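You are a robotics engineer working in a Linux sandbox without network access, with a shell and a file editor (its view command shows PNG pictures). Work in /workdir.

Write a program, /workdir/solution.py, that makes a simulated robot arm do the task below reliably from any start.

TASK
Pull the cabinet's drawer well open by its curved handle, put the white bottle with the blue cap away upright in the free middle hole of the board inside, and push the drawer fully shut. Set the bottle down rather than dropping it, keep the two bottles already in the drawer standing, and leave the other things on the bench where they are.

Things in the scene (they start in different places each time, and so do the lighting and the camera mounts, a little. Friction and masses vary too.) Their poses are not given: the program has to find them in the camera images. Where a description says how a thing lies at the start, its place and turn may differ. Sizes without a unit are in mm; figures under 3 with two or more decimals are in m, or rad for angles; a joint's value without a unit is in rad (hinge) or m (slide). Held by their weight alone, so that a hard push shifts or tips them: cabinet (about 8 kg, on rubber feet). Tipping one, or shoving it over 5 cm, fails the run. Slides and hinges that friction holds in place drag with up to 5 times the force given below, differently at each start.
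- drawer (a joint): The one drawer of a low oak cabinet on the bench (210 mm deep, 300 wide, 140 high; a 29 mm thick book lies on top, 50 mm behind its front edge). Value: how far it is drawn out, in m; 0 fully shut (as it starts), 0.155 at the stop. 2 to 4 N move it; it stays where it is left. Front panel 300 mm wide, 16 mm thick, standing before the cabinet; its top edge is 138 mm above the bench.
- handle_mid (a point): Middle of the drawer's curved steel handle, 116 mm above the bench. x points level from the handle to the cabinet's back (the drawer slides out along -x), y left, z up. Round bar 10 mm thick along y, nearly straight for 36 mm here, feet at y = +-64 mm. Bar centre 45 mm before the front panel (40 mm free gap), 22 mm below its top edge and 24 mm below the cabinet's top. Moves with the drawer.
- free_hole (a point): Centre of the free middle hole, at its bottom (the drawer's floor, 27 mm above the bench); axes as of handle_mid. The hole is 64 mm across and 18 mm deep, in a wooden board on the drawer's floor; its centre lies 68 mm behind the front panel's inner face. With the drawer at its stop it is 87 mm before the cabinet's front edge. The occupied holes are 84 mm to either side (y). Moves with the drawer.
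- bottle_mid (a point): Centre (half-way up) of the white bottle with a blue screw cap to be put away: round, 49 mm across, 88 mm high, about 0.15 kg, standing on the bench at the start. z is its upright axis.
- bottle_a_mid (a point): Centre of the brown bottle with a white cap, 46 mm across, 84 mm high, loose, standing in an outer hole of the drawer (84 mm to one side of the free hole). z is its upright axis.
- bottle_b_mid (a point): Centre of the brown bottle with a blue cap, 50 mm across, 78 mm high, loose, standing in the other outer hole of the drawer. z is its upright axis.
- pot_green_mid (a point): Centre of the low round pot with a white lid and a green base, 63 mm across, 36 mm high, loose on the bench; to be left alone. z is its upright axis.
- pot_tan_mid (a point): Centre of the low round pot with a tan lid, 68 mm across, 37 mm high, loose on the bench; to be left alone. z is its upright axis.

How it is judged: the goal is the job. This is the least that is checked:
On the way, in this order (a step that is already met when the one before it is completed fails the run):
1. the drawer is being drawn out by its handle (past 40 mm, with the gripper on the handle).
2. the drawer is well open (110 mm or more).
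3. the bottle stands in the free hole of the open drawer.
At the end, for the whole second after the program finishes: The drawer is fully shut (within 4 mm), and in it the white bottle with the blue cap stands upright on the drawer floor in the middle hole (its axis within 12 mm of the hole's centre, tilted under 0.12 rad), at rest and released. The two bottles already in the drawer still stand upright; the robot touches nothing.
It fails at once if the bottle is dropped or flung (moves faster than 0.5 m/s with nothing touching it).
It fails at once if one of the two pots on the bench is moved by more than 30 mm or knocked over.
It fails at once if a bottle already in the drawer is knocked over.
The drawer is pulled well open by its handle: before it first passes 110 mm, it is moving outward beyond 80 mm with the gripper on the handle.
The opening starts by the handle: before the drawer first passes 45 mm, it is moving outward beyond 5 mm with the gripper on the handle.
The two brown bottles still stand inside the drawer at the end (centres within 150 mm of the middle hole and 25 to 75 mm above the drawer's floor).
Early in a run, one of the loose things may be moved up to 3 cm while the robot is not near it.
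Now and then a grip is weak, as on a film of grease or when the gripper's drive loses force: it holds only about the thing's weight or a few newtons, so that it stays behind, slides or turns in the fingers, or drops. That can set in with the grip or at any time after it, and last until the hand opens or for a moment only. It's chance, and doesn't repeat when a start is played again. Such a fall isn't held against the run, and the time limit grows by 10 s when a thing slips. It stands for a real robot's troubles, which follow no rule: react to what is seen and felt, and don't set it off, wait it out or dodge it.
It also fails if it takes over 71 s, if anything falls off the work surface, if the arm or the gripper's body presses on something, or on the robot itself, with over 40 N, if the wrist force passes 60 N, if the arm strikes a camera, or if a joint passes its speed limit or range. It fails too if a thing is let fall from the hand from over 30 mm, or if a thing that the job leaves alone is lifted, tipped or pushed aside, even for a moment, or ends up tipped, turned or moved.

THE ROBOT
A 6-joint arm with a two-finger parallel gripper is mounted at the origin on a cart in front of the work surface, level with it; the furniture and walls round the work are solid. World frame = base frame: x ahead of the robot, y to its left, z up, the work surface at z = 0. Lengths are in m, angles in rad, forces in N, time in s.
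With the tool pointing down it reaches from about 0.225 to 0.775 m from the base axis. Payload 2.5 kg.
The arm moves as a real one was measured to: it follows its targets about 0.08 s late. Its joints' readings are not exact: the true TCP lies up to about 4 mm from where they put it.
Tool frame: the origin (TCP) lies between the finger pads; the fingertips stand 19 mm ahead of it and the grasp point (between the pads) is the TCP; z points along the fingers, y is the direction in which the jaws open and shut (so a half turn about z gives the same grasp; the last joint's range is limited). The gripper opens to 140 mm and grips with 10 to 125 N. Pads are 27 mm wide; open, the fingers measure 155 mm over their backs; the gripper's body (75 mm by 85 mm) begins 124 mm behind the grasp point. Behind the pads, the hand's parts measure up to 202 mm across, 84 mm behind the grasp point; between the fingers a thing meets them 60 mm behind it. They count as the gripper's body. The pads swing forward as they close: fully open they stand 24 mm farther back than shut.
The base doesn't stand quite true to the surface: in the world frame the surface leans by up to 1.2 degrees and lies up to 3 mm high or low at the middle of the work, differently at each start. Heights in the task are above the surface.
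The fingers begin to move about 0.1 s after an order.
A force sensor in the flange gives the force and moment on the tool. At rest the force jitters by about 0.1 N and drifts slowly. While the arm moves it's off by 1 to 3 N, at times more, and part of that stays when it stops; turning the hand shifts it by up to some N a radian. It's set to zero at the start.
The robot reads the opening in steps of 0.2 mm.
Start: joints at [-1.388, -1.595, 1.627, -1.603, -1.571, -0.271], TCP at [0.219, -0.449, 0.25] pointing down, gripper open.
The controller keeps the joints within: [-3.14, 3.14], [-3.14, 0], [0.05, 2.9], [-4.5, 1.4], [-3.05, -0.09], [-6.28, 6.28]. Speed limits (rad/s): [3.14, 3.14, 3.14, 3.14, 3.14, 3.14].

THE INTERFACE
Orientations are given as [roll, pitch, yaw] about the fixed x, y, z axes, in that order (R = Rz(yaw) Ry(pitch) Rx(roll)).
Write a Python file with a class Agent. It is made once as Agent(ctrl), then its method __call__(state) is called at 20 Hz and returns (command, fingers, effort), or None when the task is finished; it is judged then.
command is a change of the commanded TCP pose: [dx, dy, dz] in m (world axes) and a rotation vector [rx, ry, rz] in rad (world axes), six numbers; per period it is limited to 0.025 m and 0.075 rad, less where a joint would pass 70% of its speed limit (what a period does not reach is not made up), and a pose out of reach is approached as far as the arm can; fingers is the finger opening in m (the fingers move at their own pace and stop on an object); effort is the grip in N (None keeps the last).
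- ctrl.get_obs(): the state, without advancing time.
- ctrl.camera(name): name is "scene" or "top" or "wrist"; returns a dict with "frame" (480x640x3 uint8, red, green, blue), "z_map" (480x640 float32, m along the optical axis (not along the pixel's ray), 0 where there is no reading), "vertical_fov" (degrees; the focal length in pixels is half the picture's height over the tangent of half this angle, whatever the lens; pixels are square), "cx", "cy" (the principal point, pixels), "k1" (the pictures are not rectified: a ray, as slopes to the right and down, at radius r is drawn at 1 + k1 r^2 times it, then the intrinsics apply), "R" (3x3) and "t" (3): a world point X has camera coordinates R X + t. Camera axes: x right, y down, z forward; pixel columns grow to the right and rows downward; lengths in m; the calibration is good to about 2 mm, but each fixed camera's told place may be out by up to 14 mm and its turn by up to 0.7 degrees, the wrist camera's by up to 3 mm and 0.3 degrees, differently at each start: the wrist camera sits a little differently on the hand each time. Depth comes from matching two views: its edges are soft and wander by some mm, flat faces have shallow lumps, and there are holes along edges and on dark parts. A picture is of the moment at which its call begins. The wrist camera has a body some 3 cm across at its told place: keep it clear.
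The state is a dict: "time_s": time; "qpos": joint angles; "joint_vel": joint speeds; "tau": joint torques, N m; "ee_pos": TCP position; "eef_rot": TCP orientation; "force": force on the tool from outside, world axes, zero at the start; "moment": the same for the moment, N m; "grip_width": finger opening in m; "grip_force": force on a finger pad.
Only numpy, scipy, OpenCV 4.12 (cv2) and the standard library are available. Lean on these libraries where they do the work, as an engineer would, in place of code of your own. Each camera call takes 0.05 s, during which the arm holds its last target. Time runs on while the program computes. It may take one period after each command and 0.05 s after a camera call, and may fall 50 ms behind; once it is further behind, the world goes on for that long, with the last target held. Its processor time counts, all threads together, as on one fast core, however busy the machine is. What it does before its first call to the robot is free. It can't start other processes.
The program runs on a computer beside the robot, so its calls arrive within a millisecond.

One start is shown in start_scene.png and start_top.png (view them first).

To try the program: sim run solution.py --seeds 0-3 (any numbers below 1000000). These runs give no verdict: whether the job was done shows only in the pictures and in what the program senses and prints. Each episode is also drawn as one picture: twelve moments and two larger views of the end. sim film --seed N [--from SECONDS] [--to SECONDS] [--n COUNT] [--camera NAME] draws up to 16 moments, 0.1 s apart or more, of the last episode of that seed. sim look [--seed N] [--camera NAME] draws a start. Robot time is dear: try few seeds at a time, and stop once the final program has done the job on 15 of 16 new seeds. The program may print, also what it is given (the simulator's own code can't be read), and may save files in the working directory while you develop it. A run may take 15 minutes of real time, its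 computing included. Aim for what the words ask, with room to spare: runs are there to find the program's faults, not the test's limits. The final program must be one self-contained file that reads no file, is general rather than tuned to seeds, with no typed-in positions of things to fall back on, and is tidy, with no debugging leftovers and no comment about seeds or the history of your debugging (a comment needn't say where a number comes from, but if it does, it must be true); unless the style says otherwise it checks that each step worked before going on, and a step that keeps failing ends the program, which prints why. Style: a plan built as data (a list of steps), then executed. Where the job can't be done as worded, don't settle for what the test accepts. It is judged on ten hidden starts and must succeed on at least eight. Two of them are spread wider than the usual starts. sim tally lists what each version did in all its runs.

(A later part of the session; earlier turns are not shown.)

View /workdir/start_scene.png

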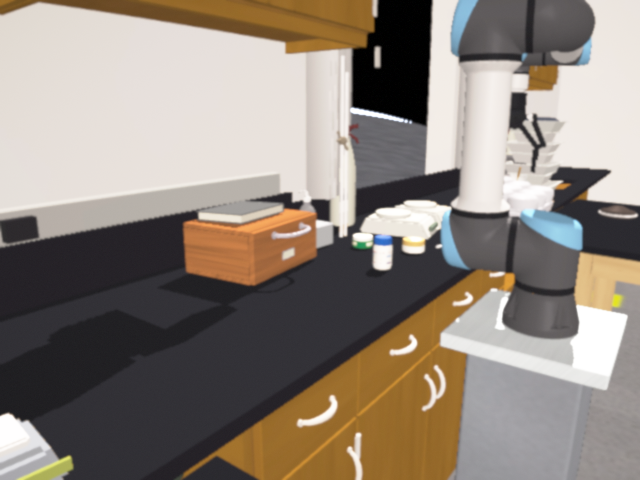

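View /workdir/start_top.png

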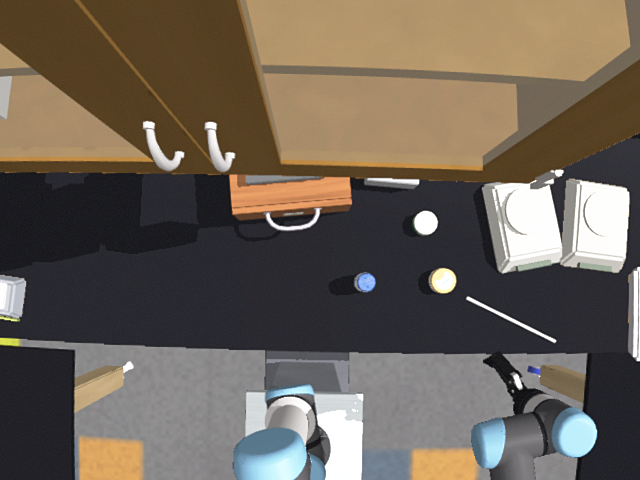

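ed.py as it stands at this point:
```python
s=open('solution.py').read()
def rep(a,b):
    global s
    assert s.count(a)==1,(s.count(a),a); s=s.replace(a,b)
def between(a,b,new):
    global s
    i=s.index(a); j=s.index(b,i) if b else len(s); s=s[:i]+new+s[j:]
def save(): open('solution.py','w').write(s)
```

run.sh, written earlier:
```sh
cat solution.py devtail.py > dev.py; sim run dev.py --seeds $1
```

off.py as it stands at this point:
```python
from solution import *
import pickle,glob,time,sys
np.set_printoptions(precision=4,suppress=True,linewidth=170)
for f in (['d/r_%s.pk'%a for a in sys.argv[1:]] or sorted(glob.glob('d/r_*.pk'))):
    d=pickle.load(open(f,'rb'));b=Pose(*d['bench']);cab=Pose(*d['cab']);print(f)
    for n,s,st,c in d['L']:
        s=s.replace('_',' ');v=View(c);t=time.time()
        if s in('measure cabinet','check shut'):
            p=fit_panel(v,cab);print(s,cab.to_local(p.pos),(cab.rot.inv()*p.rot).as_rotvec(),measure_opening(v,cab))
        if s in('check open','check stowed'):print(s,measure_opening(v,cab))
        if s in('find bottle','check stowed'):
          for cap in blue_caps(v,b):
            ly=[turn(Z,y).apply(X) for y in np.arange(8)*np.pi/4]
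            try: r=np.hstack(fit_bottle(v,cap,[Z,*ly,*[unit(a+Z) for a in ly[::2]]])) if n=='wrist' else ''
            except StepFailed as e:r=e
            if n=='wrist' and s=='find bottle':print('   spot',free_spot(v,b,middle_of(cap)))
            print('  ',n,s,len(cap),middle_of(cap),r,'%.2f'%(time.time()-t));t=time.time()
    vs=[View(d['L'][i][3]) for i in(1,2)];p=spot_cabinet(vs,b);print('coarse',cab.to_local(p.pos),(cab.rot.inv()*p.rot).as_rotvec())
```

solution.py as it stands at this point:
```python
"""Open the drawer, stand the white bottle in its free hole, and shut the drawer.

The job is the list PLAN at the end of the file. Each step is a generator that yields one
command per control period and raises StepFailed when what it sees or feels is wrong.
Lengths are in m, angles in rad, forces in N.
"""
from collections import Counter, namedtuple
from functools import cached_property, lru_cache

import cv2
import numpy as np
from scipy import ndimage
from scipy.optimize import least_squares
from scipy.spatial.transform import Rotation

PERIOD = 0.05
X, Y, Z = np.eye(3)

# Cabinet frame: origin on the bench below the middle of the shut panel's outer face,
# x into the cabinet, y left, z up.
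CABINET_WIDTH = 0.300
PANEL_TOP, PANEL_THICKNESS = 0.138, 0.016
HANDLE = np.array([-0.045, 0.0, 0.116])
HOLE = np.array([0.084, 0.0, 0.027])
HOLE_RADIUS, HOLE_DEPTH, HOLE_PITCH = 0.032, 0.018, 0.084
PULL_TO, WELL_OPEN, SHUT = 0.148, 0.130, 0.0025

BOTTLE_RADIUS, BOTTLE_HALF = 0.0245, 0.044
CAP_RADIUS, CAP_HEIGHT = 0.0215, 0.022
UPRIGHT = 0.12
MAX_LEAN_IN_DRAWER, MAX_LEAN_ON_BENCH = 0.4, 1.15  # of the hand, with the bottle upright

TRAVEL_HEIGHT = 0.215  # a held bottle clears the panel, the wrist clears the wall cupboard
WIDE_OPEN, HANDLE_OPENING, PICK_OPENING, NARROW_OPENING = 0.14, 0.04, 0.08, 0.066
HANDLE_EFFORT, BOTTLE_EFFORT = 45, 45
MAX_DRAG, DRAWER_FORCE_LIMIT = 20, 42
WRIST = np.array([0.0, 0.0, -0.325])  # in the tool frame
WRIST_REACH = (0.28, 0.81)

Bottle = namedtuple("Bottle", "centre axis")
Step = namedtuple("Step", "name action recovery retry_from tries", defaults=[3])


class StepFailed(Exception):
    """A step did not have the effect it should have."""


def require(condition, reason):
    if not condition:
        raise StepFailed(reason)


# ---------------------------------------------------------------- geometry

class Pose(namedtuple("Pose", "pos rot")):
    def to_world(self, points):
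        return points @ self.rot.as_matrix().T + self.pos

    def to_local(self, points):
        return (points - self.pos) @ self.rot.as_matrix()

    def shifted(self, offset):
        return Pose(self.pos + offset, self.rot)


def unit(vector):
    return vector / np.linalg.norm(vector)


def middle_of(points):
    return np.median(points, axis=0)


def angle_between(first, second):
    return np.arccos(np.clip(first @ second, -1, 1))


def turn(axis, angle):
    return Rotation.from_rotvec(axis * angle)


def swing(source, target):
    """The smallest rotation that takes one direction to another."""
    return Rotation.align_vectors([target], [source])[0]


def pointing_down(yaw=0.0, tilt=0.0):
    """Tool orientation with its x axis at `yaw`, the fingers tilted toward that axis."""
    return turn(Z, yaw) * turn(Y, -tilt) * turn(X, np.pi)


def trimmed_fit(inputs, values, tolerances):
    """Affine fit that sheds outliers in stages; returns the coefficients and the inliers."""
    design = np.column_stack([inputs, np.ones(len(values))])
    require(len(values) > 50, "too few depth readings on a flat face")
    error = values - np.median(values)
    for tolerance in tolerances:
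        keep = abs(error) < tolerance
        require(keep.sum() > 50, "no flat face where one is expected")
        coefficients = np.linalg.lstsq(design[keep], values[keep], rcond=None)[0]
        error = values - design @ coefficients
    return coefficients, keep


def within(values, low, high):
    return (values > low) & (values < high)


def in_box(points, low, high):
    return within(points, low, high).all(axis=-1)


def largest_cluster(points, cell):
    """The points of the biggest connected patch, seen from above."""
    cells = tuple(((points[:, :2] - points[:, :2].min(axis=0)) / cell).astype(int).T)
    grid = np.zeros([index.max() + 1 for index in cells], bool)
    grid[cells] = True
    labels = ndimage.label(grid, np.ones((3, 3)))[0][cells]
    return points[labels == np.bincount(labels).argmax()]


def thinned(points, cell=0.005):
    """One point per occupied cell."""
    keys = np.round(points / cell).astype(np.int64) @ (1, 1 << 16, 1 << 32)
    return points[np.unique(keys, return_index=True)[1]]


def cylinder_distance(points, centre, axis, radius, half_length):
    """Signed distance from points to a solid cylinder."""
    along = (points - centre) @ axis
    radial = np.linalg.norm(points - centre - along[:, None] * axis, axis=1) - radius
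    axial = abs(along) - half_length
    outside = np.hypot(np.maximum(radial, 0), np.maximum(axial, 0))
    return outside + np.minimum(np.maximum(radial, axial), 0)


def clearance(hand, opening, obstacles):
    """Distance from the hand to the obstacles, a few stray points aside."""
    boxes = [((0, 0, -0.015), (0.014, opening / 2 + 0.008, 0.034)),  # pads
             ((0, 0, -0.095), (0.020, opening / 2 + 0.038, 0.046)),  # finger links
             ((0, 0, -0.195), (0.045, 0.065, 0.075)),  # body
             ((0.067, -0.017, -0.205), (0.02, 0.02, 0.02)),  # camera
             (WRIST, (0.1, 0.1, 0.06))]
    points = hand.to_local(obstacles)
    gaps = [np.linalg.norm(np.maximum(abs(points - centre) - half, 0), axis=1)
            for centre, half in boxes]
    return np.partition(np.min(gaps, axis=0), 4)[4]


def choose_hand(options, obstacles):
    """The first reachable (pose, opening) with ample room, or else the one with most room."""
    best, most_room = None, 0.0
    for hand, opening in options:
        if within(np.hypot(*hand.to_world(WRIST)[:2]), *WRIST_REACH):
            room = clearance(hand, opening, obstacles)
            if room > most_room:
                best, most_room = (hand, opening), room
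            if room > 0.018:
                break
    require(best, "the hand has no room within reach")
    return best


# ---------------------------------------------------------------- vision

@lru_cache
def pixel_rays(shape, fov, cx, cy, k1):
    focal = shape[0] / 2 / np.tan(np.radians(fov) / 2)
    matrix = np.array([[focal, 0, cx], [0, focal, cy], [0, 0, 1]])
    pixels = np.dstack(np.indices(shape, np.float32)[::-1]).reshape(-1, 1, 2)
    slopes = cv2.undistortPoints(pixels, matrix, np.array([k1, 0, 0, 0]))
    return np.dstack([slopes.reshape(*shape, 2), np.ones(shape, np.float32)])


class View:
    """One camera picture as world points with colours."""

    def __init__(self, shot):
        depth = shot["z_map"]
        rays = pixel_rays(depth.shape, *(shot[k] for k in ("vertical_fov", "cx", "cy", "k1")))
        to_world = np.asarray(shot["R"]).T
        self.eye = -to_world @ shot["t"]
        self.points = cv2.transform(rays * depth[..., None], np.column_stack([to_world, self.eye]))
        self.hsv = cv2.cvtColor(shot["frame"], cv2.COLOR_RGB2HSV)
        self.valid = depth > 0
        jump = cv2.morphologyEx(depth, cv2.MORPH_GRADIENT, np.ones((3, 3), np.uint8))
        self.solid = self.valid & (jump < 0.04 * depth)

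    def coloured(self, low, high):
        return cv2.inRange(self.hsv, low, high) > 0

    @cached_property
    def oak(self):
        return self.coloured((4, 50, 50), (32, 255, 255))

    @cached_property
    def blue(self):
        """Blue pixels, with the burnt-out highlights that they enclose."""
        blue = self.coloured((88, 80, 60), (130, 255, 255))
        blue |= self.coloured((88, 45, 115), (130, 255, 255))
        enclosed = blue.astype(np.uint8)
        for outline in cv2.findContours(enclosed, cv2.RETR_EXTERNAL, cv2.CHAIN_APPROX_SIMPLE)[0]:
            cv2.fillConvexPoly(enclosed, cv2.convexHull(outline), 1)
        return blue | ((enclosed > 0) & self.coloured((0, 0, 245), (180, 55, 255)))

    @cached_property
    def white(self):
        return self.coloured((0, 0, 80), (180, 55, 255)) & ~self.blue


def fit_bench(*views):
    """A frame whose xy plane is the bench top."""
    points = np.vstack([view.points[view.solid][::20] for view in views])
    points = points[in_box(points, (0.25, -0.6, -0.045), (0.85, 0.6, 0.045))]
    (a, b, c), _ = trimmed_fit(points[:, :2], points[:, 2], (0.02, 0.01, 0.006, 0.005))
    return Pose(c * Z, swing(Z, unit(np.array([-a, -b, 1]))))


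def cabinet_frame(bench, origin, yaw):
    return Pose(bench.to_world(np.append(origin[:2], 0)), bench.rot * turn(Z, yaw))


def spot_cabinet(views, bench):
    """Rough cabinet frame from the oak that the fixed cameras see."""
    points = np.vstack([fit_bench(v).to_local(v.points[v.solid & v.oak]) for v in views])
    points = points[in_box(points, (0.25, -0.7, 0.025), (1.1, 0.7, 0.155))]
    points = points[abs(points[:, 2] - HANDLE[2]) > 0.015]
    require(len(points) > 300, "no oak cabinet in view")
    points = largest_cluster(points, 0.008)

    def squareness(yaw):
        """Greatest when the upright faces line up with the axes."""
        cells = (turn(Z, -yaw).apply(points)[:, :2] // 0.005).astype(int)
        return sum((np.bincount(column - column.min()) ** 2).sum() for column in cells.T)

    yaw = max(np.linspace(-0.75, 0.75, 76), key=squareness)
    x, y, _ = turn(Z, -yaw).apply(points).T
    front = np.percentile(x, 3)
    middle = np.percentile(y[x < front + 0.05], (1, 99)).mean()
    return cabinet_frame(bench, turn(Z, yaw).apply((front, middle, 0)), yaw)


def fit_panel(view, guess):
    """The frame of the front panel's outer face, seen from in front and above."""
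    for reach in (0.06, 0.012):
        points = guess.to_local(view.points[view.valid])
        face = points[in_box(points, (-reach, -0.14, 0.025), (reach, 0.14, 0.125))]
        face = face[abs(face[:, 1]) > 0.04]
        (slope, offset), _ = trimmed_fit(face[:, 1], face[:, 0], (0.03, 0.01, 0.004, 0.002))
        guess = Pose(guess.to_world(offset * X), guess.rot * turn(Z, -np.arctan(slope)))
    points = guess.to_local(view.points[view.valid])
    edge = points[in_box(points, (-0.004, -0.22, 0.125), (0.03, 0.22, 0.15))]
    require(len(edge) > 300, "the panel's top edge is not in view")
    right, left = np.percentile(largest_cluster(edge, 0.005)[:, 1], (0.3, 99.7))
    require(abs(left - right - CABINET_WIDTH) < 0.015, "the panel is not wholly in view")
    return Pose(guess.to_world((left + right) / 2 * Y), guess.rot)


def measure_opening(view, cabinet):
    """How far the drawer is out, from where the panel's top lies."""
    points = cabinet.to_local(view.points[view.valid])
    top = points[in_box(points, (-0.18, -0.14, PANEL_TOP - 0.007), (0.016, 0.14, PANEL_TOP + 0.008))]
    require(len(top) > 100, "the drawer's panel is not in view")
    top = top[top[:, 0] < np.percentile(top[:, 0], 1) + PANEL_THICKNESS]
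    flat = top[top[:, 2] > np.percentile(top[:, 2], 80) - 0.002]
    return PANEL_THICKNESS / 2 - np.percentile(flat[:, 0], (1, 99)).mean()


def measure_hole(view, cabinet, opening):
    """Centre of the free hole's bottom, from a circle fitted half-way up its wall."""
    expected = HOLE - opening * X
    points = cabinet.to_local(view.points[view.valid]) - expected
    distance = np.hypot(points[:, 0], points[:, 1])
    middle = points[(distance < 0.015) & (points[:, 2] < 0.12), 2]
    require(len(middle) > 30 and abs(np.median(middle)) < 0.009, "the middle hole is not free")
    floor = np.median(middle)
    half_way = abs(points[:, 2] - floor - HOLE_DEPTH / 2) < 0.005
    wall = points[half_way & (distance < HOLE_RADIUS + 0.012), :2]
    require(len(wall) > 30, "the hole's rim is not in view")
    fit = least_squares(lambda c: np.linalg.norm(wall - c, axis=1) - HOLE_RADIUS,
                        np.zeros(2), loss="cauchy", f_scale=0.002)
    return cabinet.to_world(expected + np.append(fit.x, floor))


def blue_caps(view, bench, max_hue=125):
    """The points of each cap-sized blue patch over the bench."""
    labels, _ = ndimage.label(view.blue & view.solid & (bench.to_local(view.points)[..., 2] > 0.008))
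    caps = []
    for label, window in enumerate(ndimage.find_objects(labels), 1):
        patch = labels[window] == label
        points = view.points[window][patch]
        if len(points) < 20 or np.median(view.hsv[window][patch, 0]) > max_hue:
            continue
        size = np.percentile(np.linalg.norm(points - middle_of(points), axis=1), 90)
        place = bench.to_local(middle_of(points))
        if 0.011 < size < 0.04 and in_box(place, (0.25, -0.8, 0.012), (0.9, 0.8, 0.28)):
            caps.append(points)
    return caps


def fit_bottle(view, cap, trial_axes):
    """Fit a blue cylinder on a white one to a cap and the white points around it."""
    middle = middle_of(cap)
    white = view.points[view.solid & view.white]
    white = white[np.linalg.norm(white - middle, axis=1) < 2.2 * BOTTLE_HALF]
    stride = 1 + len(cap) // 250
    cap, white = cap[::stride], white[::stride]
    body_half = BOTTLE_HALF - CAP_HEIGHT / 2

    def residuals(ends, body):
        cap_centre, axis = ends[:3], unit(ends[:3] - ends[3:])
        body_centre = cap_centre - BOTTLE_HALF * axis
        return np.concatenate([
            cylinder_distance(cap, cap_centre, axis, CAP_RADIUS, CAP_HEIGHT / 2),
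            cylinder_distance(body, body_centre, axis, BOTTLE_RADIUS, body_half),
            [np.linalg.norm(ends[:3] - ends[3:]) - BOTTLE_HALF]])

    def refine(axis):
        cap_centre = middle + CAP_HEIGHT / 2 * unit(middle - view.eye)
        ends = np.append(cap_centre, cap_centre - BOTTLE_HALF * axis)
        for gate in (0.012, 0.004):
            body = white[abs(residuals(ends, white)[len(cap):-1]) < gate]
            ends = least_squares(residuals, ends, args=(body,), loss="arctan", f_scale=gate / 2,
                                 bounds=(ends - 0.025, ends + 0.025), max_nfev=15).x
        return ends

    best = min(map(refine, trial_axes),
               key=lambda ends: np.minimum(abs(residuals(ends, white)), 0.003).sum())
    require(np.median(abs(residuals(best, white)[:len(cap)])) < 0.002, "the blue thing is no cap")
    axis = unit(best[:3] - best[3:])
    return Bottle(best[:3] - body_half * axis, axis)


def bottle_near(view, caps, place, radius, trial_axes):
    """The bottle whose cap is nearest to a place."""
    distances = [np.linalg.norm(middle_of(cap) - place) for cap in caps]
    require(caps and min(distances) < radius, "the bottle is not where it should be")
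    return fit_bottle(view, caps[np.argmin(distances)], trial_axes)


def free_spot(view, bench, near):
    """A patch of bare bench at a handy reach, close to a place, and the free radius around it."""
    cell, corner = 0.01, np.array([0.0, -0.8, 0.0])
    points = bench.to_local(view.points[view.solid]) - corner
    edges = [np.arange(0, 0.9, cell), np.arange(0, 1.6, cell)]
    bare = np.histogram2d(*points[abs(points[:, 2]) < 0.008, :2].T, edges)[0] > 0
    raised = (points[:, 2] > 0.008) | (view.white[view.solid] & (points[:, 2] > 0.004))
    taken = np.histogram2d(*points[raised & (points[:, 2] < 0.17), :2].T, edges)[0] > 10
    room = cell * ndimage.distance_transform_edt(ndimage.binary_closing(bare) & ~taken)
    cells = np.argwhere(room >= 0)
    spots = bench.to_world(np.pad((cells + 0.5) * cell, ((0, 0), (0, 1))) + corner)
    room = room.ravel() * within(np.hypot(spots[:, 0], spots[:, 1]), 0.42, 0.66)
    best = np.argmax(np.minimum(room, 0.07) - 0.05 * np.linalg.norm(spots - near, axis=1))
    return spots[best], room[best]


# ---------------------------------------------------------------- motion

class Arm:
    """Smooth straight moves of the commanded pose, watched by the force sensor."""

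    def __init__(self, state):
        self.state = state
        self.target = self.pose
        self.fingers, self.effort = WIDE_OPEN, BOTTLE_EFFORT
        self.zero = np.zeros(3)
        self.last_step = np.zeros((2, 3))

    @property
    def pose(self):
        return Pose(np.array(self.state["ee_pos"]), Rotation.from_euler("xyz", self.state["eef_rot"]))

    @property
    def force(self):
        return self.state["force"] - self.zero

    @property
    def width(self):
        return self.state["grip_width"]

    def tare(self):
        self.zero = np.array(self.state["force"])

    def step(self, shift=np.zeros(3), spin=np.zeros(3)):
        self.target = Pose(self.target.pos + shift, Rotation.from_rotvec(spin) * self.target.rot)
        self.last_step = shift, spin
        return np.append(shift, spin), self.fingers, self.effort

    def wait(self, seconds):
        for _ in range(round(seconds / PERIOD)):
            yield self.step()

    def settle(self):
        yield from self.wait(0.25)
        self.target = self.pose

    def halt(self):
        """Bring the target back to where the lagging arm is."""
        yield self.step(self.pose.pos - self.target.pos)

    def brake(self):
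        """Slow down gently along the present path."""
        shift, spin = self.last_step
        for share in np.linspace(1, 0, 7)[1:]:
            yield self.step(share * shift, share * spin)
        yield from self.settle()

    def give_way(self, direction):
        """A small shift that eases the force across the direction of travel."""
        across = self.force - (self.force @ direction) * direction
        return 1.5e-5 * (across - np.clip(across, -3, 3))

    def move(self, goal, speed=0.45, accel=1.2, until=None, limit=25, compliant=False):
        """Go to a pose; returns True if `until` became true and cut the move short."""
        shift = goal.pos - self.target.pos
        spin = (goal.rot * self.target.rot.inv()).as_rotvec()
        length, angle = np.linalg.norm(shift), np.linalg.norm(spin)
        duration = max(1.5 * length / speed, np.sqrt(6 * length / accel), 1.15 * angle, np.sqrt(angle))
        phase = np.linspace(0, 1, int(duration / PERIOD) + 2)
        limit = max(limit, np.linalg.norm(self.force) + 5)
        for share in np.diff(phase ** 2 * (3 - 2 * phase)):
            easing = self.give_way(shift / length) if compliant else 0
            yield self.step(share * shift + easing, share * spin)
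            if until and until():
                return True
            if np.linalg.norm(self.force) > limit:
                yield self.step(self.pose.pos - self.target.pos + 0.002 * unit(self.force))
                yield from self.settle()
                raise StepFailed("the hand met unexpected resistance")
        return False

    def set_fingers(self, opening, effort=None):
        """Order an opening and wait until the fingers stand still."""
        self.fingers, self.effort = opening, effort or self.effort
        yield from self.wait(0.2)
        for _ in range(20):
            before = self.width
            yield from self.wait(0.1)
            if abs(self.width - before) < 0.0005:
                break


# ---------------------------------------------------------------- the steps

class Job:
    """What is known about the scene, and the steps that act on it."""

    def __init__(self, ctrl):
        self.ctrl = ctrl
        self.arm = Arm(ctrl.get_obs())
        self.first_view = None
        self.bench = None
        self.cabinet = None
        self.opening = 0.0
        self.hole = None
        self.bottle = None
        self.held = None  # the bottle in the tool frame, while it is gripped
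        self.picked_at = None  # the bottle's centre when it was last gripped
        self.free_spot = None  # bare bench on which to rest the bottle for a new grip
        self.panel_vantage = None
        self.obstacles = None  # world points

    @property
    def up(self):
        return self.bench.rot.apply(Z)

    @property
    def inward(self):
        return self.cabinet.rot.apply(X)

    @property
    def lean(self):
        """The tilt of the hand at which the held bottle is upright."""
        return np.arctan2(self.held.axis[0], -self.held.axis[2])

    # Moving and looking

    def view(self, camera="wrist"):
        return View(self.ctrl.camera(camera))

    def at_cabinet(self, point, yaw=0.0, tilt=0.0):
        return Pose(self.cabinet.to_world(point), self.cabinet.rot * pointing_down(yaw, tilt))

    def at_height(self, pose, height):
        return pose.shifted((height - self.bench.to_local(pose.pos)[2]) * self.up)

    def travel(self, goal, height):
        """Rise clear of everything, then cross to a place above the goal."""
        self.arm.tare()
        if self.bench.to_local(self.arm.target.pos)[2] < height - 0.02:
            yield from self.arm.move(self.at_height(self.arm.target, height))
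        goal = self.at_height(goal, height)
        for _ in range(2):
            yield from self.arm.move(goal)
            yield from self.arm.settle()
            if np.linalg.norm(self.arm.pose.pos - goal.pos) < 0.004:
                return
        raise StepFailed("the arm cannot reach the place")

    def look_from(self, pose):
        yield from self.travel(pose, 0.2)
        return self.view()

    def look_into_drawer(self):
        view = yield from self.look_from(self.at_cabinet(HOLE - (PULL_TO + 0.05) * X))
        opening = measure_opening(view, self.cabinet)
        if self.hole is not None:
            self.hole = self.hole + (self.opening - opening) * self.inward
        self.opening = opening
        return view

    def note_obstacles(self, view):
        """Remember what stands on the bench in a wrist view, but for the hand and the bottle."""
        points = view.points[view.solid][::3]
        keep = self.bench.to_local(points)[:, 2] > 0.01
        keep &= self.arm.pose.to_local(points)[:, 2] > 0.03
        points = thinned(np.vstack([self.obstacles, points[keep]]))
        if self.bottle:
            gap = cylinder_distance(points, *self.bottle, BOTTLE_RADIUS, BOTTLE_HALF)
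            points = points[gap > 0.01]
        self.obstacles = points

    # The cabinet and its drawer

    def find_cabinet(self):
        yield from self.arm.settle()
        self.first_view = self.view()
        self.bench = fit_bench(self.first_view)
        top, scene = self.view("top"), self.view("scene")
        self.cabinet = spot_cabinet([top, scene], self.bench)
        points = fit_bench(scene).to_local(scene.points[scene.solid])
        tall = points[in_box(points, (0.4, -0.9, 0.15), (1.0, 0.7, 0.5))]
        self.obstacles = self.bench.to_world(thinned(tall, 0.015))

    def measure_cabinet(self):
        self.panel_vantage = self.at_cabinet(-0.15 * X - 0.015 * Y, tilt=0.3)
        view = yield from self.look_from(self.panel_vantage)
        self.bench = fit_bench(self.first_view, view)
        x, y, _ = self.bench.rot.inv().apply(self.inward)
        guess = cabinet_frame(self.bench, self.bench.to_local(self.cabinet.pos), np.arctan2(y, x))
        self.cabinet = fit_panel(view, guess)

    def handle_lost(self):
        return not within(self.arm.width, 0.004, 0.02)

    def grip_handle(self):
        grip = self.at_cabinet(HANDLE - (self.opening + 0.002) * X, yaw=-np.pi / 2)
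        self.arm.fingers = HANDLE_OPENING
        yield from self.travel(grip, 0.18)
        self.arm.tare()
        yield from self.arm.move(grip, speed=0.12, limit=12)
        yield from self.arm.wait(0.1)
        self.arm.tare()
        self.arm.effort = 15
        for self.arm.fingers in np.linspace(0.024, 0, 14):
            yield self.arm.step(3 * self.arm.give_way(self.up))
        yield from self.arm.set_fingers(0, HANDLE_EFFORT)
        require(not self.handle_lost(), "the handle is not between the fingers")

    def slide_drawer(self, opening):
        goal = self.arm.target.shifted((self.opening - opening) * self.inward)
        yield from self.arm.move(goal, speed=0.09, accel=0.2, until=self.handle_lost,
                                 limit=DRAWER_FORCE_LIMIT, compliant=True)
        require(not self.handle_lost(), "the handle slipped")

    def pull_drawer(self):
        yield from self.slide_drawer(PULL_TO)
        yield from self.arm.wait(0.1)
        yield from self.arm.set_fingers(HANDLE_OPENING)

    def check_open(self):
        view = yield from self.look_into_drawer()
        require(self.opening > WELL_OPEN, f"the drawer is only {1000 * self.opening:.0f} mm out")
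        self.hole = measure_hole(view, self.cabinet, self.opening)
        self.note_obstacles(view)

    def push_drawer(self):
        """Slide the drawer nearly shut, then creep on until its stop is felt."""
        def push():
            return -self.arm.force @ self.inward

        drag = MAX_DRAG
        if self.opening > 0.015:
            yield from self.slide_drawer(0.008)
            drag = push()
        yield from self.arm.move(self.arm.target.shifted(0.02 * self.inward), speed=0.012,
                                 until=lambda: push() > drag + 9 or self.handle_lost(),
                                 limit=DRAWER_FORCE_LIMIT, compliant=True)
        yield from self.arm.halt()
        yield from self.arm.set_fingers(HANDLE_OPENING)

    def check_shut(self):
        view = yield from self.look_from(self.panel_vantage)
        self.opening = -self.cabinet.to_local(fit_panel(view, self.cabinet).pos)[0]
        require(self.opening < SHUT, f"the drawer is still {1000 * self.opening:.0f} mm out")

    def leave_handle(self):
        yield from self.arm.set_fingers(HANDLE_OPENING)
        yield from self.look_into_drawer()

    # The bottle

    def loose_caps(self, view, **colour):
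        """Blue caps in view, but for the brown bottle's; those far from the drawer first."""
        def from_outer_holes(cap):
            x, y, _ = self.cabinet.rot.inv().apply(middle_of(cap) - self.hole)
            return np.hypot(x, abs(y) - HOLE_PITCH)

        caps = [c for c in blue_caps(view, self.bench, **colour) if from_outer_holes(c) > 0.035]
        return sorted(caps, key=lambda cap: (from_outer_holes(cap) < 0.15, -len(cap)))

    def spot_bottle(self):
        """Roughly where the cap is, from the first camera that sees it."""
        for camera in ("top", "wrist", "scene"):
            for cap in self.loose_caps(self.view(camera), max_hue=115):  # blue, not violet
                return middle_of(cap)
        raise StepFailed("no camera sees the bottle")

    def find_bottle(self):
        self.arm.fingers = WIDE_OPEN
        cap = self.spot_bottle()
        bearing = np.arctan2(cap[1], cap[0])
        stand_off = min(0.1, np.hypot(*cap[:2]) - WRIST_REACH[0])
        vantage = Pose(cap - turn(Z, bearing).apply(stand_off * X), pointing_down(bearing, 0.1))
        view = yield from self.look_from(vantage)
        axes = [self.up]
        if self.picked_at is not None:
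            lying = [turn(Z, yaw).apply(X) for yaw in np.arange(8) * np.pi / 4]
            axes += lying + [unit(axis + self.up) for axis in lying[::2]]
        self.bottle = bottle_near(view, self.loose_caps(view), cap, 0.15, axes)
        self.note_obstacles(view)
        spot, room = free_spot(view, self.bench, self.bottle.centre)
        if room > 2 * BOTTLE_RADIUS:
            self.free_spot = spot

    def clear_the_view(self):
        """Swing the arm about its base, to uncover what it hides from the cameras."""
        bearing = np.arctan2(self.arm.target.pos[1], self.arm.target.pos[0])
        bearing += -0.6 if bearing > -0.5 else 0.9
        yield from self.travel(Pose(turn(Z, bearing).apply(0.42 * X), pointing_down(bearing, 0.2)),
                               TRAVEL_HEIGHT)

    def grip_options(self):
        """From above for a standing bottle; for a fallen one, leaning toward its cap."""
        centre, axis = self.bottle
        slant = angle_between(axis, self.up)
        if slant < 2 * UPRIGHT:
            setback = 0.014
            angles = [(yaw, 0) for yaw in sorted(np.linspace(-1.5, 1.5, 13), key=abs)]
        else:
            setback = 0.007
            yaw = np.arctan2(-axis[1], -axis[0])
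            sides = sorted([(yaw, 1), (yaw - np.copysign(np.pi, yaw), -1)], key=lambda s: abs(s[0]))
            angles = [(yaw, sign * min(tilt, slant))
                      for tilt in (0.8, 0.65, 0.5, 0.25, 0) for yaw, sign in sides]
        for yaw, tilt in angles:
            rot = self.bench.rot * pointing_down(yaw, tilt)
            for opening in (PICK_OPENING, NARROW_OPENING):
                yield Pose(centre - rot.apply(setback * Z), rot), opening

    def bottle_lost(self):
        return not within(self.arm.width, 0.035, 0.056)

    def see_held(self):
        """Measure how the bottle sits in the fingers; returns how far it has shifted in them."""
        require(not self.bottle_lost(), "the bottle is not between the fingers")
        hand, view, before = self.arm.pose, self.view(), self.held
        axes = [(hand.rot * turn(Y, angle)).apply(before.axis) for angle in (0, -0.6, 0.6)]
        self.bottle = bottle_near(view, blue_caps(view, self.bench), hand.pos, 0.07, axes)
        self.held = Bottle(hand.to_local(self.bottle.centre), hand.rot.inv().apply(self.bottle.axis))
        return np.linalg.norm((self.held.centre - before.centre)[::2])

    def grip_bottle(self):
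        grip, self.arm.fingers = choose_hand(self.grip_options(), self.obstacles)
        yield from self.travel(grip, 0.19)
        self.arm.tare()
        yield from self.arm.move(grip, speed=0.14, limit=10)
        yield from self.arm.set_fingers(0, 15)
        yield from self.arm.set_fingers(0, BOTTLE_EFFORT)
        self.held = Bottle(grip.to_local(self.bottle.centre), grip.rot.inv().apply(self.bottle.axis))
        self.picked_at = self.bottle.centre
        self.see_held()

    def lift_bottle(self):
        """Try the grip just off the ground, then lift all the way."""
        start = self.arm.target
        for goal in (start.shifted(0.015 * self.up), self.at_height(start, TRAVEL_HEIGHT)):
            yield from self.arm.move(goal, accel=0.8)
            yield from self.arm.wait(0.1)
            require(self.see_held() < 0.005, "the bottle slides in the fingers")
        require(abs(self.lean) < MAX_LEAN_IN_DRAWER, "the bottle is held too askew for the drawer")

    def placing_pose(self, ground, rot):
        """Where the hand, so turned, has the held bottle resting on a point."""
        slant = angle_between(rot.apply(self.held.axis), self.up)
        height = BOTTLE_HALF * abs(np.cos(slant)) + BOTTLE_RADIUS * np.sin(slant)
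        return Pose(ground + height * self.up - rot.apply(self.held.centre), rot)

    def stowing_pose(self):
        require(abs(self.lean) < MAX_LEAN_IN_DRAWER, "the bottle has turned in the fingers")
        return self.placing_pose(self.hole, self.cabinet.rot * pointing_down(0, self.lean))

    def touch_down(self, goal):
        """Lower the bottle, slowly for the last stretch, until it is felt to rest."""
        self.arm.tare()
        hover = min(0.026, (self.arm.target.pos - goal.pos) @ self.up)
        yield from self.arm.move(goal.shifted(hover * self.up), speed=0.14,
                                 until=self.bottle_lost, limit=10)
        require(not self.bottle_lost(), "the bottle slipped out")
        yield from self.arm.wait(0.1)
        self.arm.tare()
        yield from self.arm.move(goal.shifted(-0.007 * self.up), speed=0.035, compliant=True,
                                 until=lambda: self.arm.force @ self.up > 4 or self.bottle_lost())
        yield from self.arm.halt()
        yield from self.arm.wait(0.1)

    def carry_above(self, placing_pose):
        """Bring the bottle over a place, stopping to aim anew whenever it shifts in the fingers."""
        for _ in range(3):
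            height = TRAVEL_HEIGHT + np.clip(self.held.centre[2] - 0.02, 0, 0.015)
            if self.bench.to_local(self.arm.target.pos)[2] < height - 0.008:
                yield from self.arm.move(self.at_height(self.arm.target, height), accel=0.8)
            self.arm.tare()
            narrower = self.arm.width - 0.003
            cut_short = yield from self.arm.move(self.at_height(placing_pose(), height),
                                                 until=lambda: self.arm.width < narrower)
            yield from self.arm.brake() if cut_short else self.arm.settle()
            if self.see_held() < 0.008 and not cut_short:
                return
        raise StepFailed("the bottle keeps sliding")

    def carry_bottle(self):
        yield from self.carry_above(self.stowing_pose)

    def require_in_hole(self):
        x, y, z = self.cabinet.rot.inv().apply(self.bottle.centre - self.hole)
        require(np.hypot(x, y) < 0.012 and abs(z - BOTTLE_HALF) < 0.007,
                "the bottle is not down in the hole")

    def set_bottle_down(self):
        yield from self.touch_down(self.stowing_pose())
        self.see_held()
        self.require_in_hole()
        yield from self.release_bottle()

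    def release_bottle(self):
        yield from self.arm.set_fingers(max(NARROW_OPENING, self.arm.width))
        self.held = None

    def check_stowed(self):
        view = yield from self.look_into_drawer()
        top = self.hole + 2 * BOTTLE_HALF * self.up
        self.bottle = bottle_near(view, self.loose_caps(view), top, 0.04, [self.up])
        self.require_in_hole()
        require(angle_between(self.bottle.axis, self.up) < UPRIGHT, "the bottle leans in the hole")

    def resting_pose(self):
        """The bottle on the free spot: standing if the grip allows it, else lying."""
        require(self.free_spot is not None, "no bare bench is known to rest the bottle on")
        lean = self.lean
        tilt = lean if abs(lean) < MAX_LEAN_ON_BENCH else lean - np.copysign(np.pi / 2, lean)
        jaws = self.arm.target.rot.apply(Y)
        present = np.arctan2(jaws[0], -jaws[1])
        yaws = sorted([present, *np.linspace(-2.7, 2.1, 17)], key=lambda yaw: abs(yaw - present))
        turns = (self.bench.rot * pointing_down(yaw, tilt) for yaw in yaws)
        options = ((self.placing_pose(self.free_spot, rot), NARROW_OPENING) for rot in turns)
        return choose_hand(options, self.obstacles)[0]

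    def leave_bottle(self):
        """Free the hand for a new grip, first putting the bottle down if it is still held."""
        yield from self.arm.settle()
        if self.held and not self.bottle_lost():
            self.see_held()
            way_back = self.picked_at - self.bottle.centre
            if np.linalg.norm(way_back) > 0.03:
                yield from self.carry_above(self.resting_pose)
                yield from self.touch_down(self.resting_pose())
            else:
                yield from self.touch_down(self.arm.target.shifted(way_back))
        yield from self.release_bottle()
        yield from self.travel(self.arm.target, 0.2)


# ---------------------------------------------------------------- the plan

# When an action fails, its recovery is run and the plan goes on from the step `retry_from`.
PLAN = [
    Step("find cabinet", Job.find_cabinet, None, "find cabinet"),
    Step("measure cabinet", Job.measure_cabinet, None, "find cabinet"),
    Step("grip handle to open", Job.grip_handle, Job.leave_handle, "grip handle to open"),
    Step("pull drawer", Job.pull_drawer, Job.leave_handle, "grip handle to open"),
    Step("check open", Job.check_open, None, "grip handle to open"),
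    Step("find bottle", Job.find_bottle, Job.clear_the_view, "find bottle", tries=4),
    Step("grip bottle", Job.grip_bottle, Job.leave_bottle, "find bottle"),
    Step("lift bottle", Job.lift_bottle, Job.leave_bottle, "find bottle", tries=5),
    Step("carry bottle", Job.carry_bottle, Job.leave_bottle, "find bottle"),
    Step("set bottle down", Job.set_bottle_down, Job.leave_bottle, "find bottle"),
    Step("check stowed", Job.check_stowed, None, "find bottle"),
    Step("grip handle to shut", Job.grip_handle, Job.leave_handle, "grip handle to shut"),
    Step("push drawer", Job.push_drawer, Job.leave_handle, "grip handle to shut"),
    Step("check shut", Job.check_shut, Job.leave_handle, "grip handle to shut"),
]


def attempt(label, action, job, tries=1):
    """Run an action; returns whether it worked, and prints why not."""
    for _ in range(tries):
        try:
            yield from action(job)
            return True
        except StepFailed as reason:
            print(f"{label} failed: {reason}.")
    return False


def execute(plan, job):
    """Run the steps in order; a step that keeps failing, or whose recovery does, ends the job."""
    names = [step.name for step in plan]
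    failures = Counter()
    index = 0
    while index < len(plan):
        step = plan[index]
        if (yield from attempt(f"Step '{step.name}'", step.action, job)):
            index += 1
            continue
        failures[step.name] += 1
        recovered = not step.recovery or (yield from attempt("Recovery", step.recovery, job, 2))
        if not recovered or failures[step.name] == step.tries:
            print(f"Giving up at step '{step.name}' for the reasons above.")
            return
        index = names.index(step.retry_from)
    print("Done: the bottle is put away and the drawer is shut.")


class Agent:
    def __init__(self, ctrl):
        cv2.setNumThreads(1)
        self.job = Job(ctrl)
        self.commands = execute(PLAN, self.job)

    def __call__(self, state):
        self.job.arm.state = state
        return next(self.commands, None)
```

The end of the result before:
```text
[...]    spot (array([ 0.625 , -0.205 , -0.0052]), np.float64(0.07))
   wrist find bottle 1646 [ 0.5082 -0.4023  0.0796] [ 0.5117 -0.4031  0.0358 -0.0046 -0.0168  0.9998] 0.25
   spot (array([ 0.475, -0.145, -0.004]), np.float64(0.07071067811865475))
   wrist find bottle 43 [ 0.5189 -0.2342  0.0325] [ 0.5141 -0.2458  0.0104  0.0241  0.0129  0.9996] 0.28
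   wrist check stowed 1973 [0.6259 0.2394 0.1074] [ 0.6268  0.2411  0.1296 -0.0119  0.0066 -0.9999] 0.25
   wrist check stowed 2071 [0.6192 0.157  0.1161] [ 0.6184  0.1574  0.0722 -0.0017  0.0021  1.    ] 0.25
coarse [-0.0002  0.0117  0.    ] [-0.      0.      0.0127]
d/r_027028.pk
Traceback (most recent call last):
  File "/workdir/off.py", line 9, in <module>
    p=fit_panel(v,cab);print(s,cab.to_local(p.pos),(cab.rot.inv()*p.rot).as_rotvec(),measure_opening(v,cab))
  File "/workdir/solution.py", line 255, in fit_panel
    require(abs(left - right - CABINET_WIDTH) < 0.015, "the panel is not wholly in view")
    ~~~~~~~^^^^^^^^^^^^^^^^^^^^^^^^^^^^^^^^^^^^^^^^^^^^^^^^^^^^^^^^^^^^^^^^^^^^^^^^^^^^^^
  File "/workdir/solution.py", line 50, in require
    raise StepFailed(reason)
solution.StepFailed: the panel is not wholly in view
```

```bash
cd /workdir; cat > e4.py <<'E'
from ed import *
rep("        self.valid = depth > 0\n","        self.pixel_area = (depth * 2 * np.tan(np.radians(shot[\"vertical_fov\"]) / 2) / len(depth)) ** 2\n        self.valid = depth > 0\n")
rep("        if len(points) < 20 or np","        area = view.pixel_area[window][patch].sum()\n        if area < CAP_RADIUS ** 2 or np")
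rep("bench.to_local(view.points[view.solid]) - corner","bench.to_local(view.points[view.valid]) - corner")
rep("view.white[view.solid] &","view.white[view.valid] &")
rep("np.minimum(room, 0.07)","np.minimum(room, 0.06)")
rep('''                return middle_of(cap)
''','''                standing = self.bench.to_local(middle_of(cap))[2] > 1.2 * BOTTLE_HALF
                if standing or self.picked_at is not None:
                    return middle_of(cap)
''')
save()
E
python3 e4.py; sed -i "s/if s in('measure cabinet','check shut'):/if s in('check shut',):/" off.py; python3 off.py | grep -v "^meas\|^check\|check stowed"; sh run.sh 13-16
```

```text
d/r_000898.pk
   top find bottle 232 [0.5676 0.1818 0.1105]  0.01
   top find bottle 223 [ 0.5013 -0.2953  0.0872]  0.00
   spot (array([ 0.485 , -0.225 , -0.0004]), np.float64(0.06))
   wrist find bottle 1723 [ 0.4852 -0.308   0.0875] [ 0.4846 -0.3092  0.0436  0.0266 -0.0122  0.9996] 0.29
coarse [-0.0149  0.0113 -0.    ] [-0.     0.     0.002]
d/r_010837.pk
   top find bottle 190 [0.4997 0.0703 0.0989]  0.01
   top find bottle 231 [ 0.4817 -0.4653  0.0728]  0.00
   spot (array([ 0.4549, -0.315 ,  0.0006]), np.float64(0.06))
   wrist find bottle 1620 [ 0.4835 -0.4812  0.0875] [ 0.4857 -0.482   0.0437  0.0082 -0.0061  0.9999] 0.26
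coarse [ 0.0024  0.0155 -0.    ] [-0.     -0.     -0.0084]
d/r_015550.pk
   top find bottle 178 [ 0.5076 -0.3973  0.0679]  0.01
   spot (array([ 0.615 , -0.235 , -0.0057]), np.float64(0.06))
   wrist find bottle 1646 [ 0.5082 -0.4023  0.0796] [ 0.5117 -0.4031  0.0358 -0.0046 -0.0168  0.9998] 0.24
coarse [-0.0002  0.0117  0.    ] [-0.      0.      0.0127]
d/r_027028.pk
   top find bottle 221 [ 0.5504 -0.4472  0.0724]  0.01
   spot (array([ 0.485 , -0.395 , -0.0003]), np.float64(0.06403124237432849))
   wrist find bottle 1757 [ 0.5515 -0.4523  0.0831] [ 0.5517 -0.4528  0.0392  0.0247 -0.0177  0.9995] 0.24
coarse [-0.0056  0.0059  0.    ] [-0.     -0.      0.0135]
d/r_030583.pk
   top find bottle 101 [0.4753 0.1795 0.0969]  0.01
   top find bottle 203 [ 0.3691 -0.2404  0.0818]  0.00
   spot (array([ 0.395 , -0.165 , -0.0065]), np.float64(0.06))
   wrist find bottle 1800 [ 0.3781 -0.2424  0.0818] [ 0.3795 -0.2436  0.0379 -0.0004  0.0013  1.    ] 0.24
   spot (array([ 0.465 , -0.105 , -0.0071]), np.float64(0.0608276253029822))
   wrist find bottle 1288 [0.522  0.0096 0.0788] the blue thing is no cap 0.25
coarse [-0.0052  0.0072 -0.    ] [0.     0.     0.0041]
d/r_037052.pk
   top find bottle 205 [ 0.5329 -0.1498  0.089 ]  0.01
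   top find bottle 228 [0.4936 0.1763 0.1037]  0.00
   spot (array([ 0.535 , -0.075 ,  0.0019]), np.float64(0.06))
   wrist find bottle 1814 [ 0.5318 -0.1603  0.0902] [ 0.5334 -0.1616  0.0462 -0.0092  0.0235  0.9997] 0.23
   spot (array([0.505 , 0.055 , 0.0004]), np.float64(0.06))
   wrist find bottle 1028 [0.564  0.1484 0.0858] [ 0.5448  0.1755  0.0671  0.6923 -0.7216  0.0062] 0.26
   spot (array([0.505 , 0.055 , 0.0004]), np.float64(0.06))
   wrist find bottle 2205 [0.4906 0.1551 0.1037] [ 0.4908  0.1626  0.0602 -0.0114  0.0011  0.9999] 0.24
coarse [-0.0092  0.01   -0.    ] [ 0.      0.     -0.0116]
seed 13: ran (40.76 s, 0.21 s of it while the program computed)
  peaks (forces smoothed over 0.04 s; joint_speed as a share of its limit): {'wrist_N': 24.85, 'joint_speed': 0.59}
  printed:
      0.2 find cabinet             w140.1 cabinet [ 0.611   0.2625 -0.0034  0.0019  0.0199 -0.07  ] opening 0.0
      3.2 measure cabinet          w140.1 cabinet [ 0.6251  0.2504  0.0008  0.0048  0.0105 -0.0716]
      7.4 grip handle to open      w7.1
     10.4 pull drawer              w40.0
     13.2 check open               w40.0 opening 0.1452 hole [-0.001  -0.0012  0.0005]
     15.3 find bottle              w140.1 bottle [ 0.4835 -0.3098  0.0436  0.0366 -0.0054  0.9993]
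     19.9 grip bottle              w45.5 bottle [ 0.4866 -0.3052  0.0443  0.0135  0.0081  0.9999] held [ 0.0055  0.0012  0.0138  0.0136 -0.0001 -0.9999]
     21.6 lift bottle              w45.5 bottle [ 0.4884 -0.3059  0.2001  0.0062  0.01    0.9999] held [ 0.0056  0.0016  0.0139  0.0134 -0.0085 -0.9999]
     23.9 carry bottle             w45.5 bottle [0.5648 0.2524 0.2024 0.0108 0.0108 0.9999] held [ 0.0055  0.0017  0.0139  0.0124 -0.0162 -0.9998]
     26.9 set bottle down          w66.0 b-hole [0.0003 0.0001 0.0446 0.0006 0.0117 0.9999]
     28.4 check stowed             w66.0 opening 0.1453 hole [-0.001  -0.0012  0.0005] b-hole [ 0.0006  0.0002  0.0443 -0.0014  0.019   0.9998]
     32.5 grip handle to shut      w7.1
     36.7 push drawer              w40.0
     39.4 check shut               w40.0 opening 0.0
    Done: the bottle is put away and the drawer is shut.
    ID 000898
seed 14: ran (37.93 s, 0.12 s of it while the program computed)
  peaks (forces smoothed over 0.04 s; joint_speed as a share of its limit): {'wrist_N': 15.24, 'joint_speed': 0.4}
  printed:
      0.2 find cabinet             w140.1 cabinet [ 0.6538  0.1118 -0.0038 -0.0057 -0.005  -0.09  ] opening 0.0
      2.9 measure cabinet          w140.1 cabinet [ 0.6558  0.0914 -0.0034 -0.0073 -0.0079 -0.0947]
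      6.9 grip handle to open      w7.4
      9.9 pull drawer              w40.0
     12.7 check open               w40.0 opening 0.1488 hole [-0.0006 -0.0009  0.0012]
     14.5 find bottle              w140.1 bottle [ 0.52   -0.327   0.0437 -0.0005  0.0028  1.    ]
     17.6 grip bottle              w45.5 bottle [ 0.5218 -0.3274  0.0451  0.0071 -0.0098  0.9999] held [ 0.0017  0.0002  0.013   0.015   0.0186 -0.9997]
     19.3 lift bottle              w45.5 bottle [ 0.5204 -0.3256  0.2011  0.0074 -0.0046  1.    ] held [ 0.0015 -0.0002  0.0129  0.0148  0.013  -0.9998]
     21.1 carry bottle             w45.5 bottle [ 0.5891  0.0982  0.1981 -0.0098  0.0021  0.9999] held [ 0.0015 -0.      0.0129  0.0124  0.0063 -0.9999]
     24.0 set bottle down          w66.0 b-hole [ 0.0001 -0.0003  0.0454 -0.0033  0.0017  1.    ]
     25.6 check stowed             w66.0 opening 0.1483 hole [-0.0006 -0.0009  0.0012] b-hole [ 0.0003 -0.0008  0.0446 -0.0093 -0.0068  0.9999]
     29.6 grip handle to shut      w7.4
     33.8 push drawer              w40.0
     36.5 check shut               w40.0 opening 0.0
    Done: the bottle is put away and the drawer is shut.
    ID 003690
seed 15: ran (38.49 s, 0.09 s of it while the program computed)
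  peaks (forces smoothed over 0.04 s; joint_speed as a share of its limit): {'wrist_N': 21.74, 'joint_speed': 0.47}
  printed:
      0.2 find cabinet             w140.1 cabinet [ 0.5469  0.1936  0.0041  0.0215  0.0043 -0.03  ] opening 0.0
      2.9 measure cabinet          w140.1 cabinet [ 0.5533  0.194   0.0008  0.0148  0.0031 -0.0151]
      7.0 grip handle to open      w7.1
     10.0 pull drawer              w40.0
     12.8 check open               w40.0 opening 0.1463 hole [-0.0009 -0.0001  0.0006]
     14.6 find bottle              w140.1 bottle [ 0.568  -0.3002  0.038   0.004  -0.0231  0.9997]
     17.8 grip bottle              w45.3 bottle [ 0.5701 -0.2978  0.0392  0.0057 -0.0178  0.9998] held [ 0.0018 -0.0026  0.0133  0.0038  0.0036 -1.    ]
     19.5 lift bottle              w45.3 bottle [ 0.5696 -0.2993  0.1951  0.0106 -0.0148  0.9998] held [ 0.0011 -0.0033  0.0133  0.008   0.0002 -1.    ]
     21.5 carry bottle             w45.3 bottle [ 0.4904  0.1917  0.2026  0.0008 -0.0185  0.9998] held [ 0.001  -0.0031  0.0133  0.0056  0.0038 -1.    ]
     24.5 set bottle down          w66.0 b-hole [ 0.0006  0.0002  0.0446  0.0084 -0.0057  0.9999]
     26.1 check stowed             w66.0 opening 0.1464 hole [-0.0009 -0.0001  0.0006] b-hole [-0.0001 -0.0002  0.0442  0.0053 -0.0096  0.9999]
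     30.1 grip handle to shut      w7.1
     34.4 push drawer              w40.0
     37.1 check shut               w40.0 opening -0.0
    Done: the bottle is put away and the drawer is shut.
    ID 011697
seed 16: ran (39.24 s, 0.14 s of it while the program computed)
  peaks (forces smoothed over 0.04 s; joint_speed as a share of its limit): {'wrist_N': 16.77, 'joint_speed': 0.49}
  printed:
      0.2 find cabinet             w140.1 cabinet [ 0.5463  0.2225  0.0002 -0.0067  0.0121 -0.05  ] opening 0.0
      3.1 measure cabinet          w140.1 cabinet [ 0.5467  0.218   0.     -0.0096  0.0065 -0.0588]
      7.2 grip handle to open      w7.1
     10.2 pull drawer              w40.0
     13.0 check open               w40.0 opening 0.1485 hole [-0.0011 -0.0006  0.0012]
     15.0 find bottle              w140.1 bottle [ 0.4737 -0.3002  0.0492  0.0325  0.0204  0.9993]
     18.4 grip bottle              w45.5 bottle [ 0.4777 -0.2986  0.0503  0.024   0.016   0.9996] held [ 0.0041 -0.0009  0.0133  0.0186 -0.0013 -0.9998]
     20.1 lift bottle              w45.5 bottle [ 0.4784 -0.2968  0.2068  0.025   0.0188  0.9995] held [ 0.004  -0.0011  0.0133  0.0199 -0.0047 -0.9998]
     22.2 carry bottle             w45.5 bottle [0.4824 0.2231 0.2021 0.0092 0.0222 0.9997] held [ 0.004  -0.0011  0.0133  0.0208 -0.0129 -0.9997]
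     25.2 set bottle down          w66.0 b-hole [ 0.0002 -0.0002  0.0444  0.0015  0.0036  1.    ]
     26.7 check stowed             w66.0 opening 0.1485 hole [-0.0011 -0.0006  0.0012] b-hole [ 0.0016 -0.0013  0.0441  0.0088  0.0083  0.9999]
     30.8 grip handle to shut      w7.1
     35.1 push drawer              w40.0
     37.8 check shut               w40.0 opening 0.0001
    Done: the bottle is put away and the drawer is shut.
    ID 029963
seed 13 drawn, picture: /workdir/pics/film_13_13.png
seed 14 drawn, picture: /workdir/pics/film_13_14.png
seed 15 drawn, picture: /workdir/pics/film_13_15.png
seed 16 drawn, picture: /workdir/pics/film_13_16.png
4 run
```

```bash
cd /workdir; cat > e5.py <<'E'
from ed import *
rep('''        yield from self.travel(grip, 0.19)
''','''        yield from self.travel(grip, 0.19)
        view, (centre, axis) = self.view(), self.bottle
        self.bottle = bottle_near(view, self.loose_caps(view), centre, 0.07, [axis])
        require(np.linalg.norm(self.bottle.centre - centre) < 0.015, "the bottle has moved")
        grip = grip.shifted(self.bottle.centre - centre)
''')
save()
E
grep -q "the bottle has moved" solution.py || python3 e5.py
cat > inj.py <<'E'

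_B=Agent
class Agent(_B):
    n=0
    def __call__(s,st):
        r=_B.__call__(s,st)
        if r is not None and _cur[0]==WHEN[0]:
            s.n+=1
            if WHEN[1]<=s.n<WHEN[1]+5: r=(r[0],0.053,r[2])
        return r
E
cat > runi.sh <<'E'
(cat solution.py devtail.py; echo "WHEN=$2"; cat inj.py) > drop_test.py; sim run drop_test.py --seeds $1 | grep -v "cabinet\|handle to\|pull dr"
E
sh runi.sh 14 "('carry bottle',6)"; sh runi.sh 15 "('lift bottle',24)"
```

View /workdir/pics/film_13_13.png

```text
seed 14: ran (35.81 s, 0.71 s of it while the program computed)
  peaks (forces smoothed over 0.04 s; joint_speed as a share of its limit): {'wrist_N': 5.73, 'joint_speed': 0.47}
  printed:
     12.8 check open               w40.0 opening 0.1487 hole [-0.0007 -0.0009  0.0011]
     14.5 find bottle              w140.1 bottle [ 0.5202 -0.327   0.0437 -0.0063  0.01    0.9999]
     17.6 grip bottle              w45.5 bottle [ 0.5218 -0.3274  0.0452  0.0047  0.0038  1.    ] held [ 0.001   0.0004  0.0139  0.0127  0.005  -0.9999]
     19.3 lift bottle              w45.5 bottle [ 0.5203 -0.325   0.2001  0.0047 -0.0026  1.    ] held [ 0.0008 -0.0006  0.0139  0.0122  0.0109 -0.9999]
     20.6 carry bottle             w0.0
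    Step 'carry bottle' failed: the bottle is not between the fingers.
     23.4 find bottle              w140.1 bottle [ 0.6134 -0.4444  0.0254 -0.3836  0.9229  0.0336]
     24.9 grip bottle              w80.0
    Step 'grip bottle' failed: the bottle is not where it should be.
     27.6 find bottle              w140.1 bottle [ 0.6135 -0.4443  0.0254 -0.3815  0.9237  0.0341]
     29.2 grip bottle              w80.0
    Step 'grip bottle' failed: the bottle is not where it should be.
     31.8 find bottle              w140.1 bottle [ 0.6134 -0.4442  0.0254 -0.3831  0.9232  0.0317]
     33.4 grip bottle              w80.0
    Step 'grip bottle' failed: the bottle is not where it should be.
    Giving up at step 'grip bottle' for the reasons above.
    ID 003690
seed 14 drawn, picture: /workdir/pics/film_14_14.png
1 run
seed 15: ran (27.67 s, 0.78 s of it while the program computed)
  peaks (forces smoothed over 0.04 s; joint_speed as a share of its limit): {'wrist_N': 11.18, 'joint_speed': 0.47}
  printed:
     12.8 check open               w40.0 opening 0.1463 hole [-0.0009 -0.0001  0.0006]
     14.6 find bottle              w140.1 bottle [ 0.5684 -0.3001  0.038  -0.0052 -0.0288  0.9996]
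     17.8 grip bottle              w45.3 bottle [ 0.5697 -0.2974  0.0392  0.0059 -0.0177  0.9998] held [ 0.0016 -0.0028  0.0148  0.0039  0.0035 -1.    ]
     19.5 lift bottle              w30.6 bottle [ 0.5691 -0.2973  0.0536  0.0164 -0.0174  0.9997] held [ 0.0012 -0.0029  0.0147  0.0136  0.0027 -0.9999]
    Step 'lift bottle' failed: the bottle is not between the fingers.
     22.0 find bottle              w140.1 bottle [ 0.6152 -0.3868  0.0171  0.4496 -0.893   0.0205]
     22.0 grip bottle              w140.1
    Step 'grip bottle' failed: the hand has no room within reach.
     23.6 find bottle              w140.1 bottle [ 0.6156 -0.3865  0.0172  0.4492 -0.8932  0.0211]
     23.6 grip bottle              w140.1
    Step 'grip bottle' failed: the hand has no room within reach.
     25.2 find bottle              w140.1 bottle [ 0.6157 -0.3868  0.0172  0.4504 -0.8926  0.0209]
     25.2 grip bottle              w140.1
    Step 'grip bottle' failed: the hand has no room within reach.
    Giving up at step 'grip bottle' for the reasons above.
    ID 011697
seed 15 drawn, picture: /workdir/pics/film_15_15.png
1 run
```

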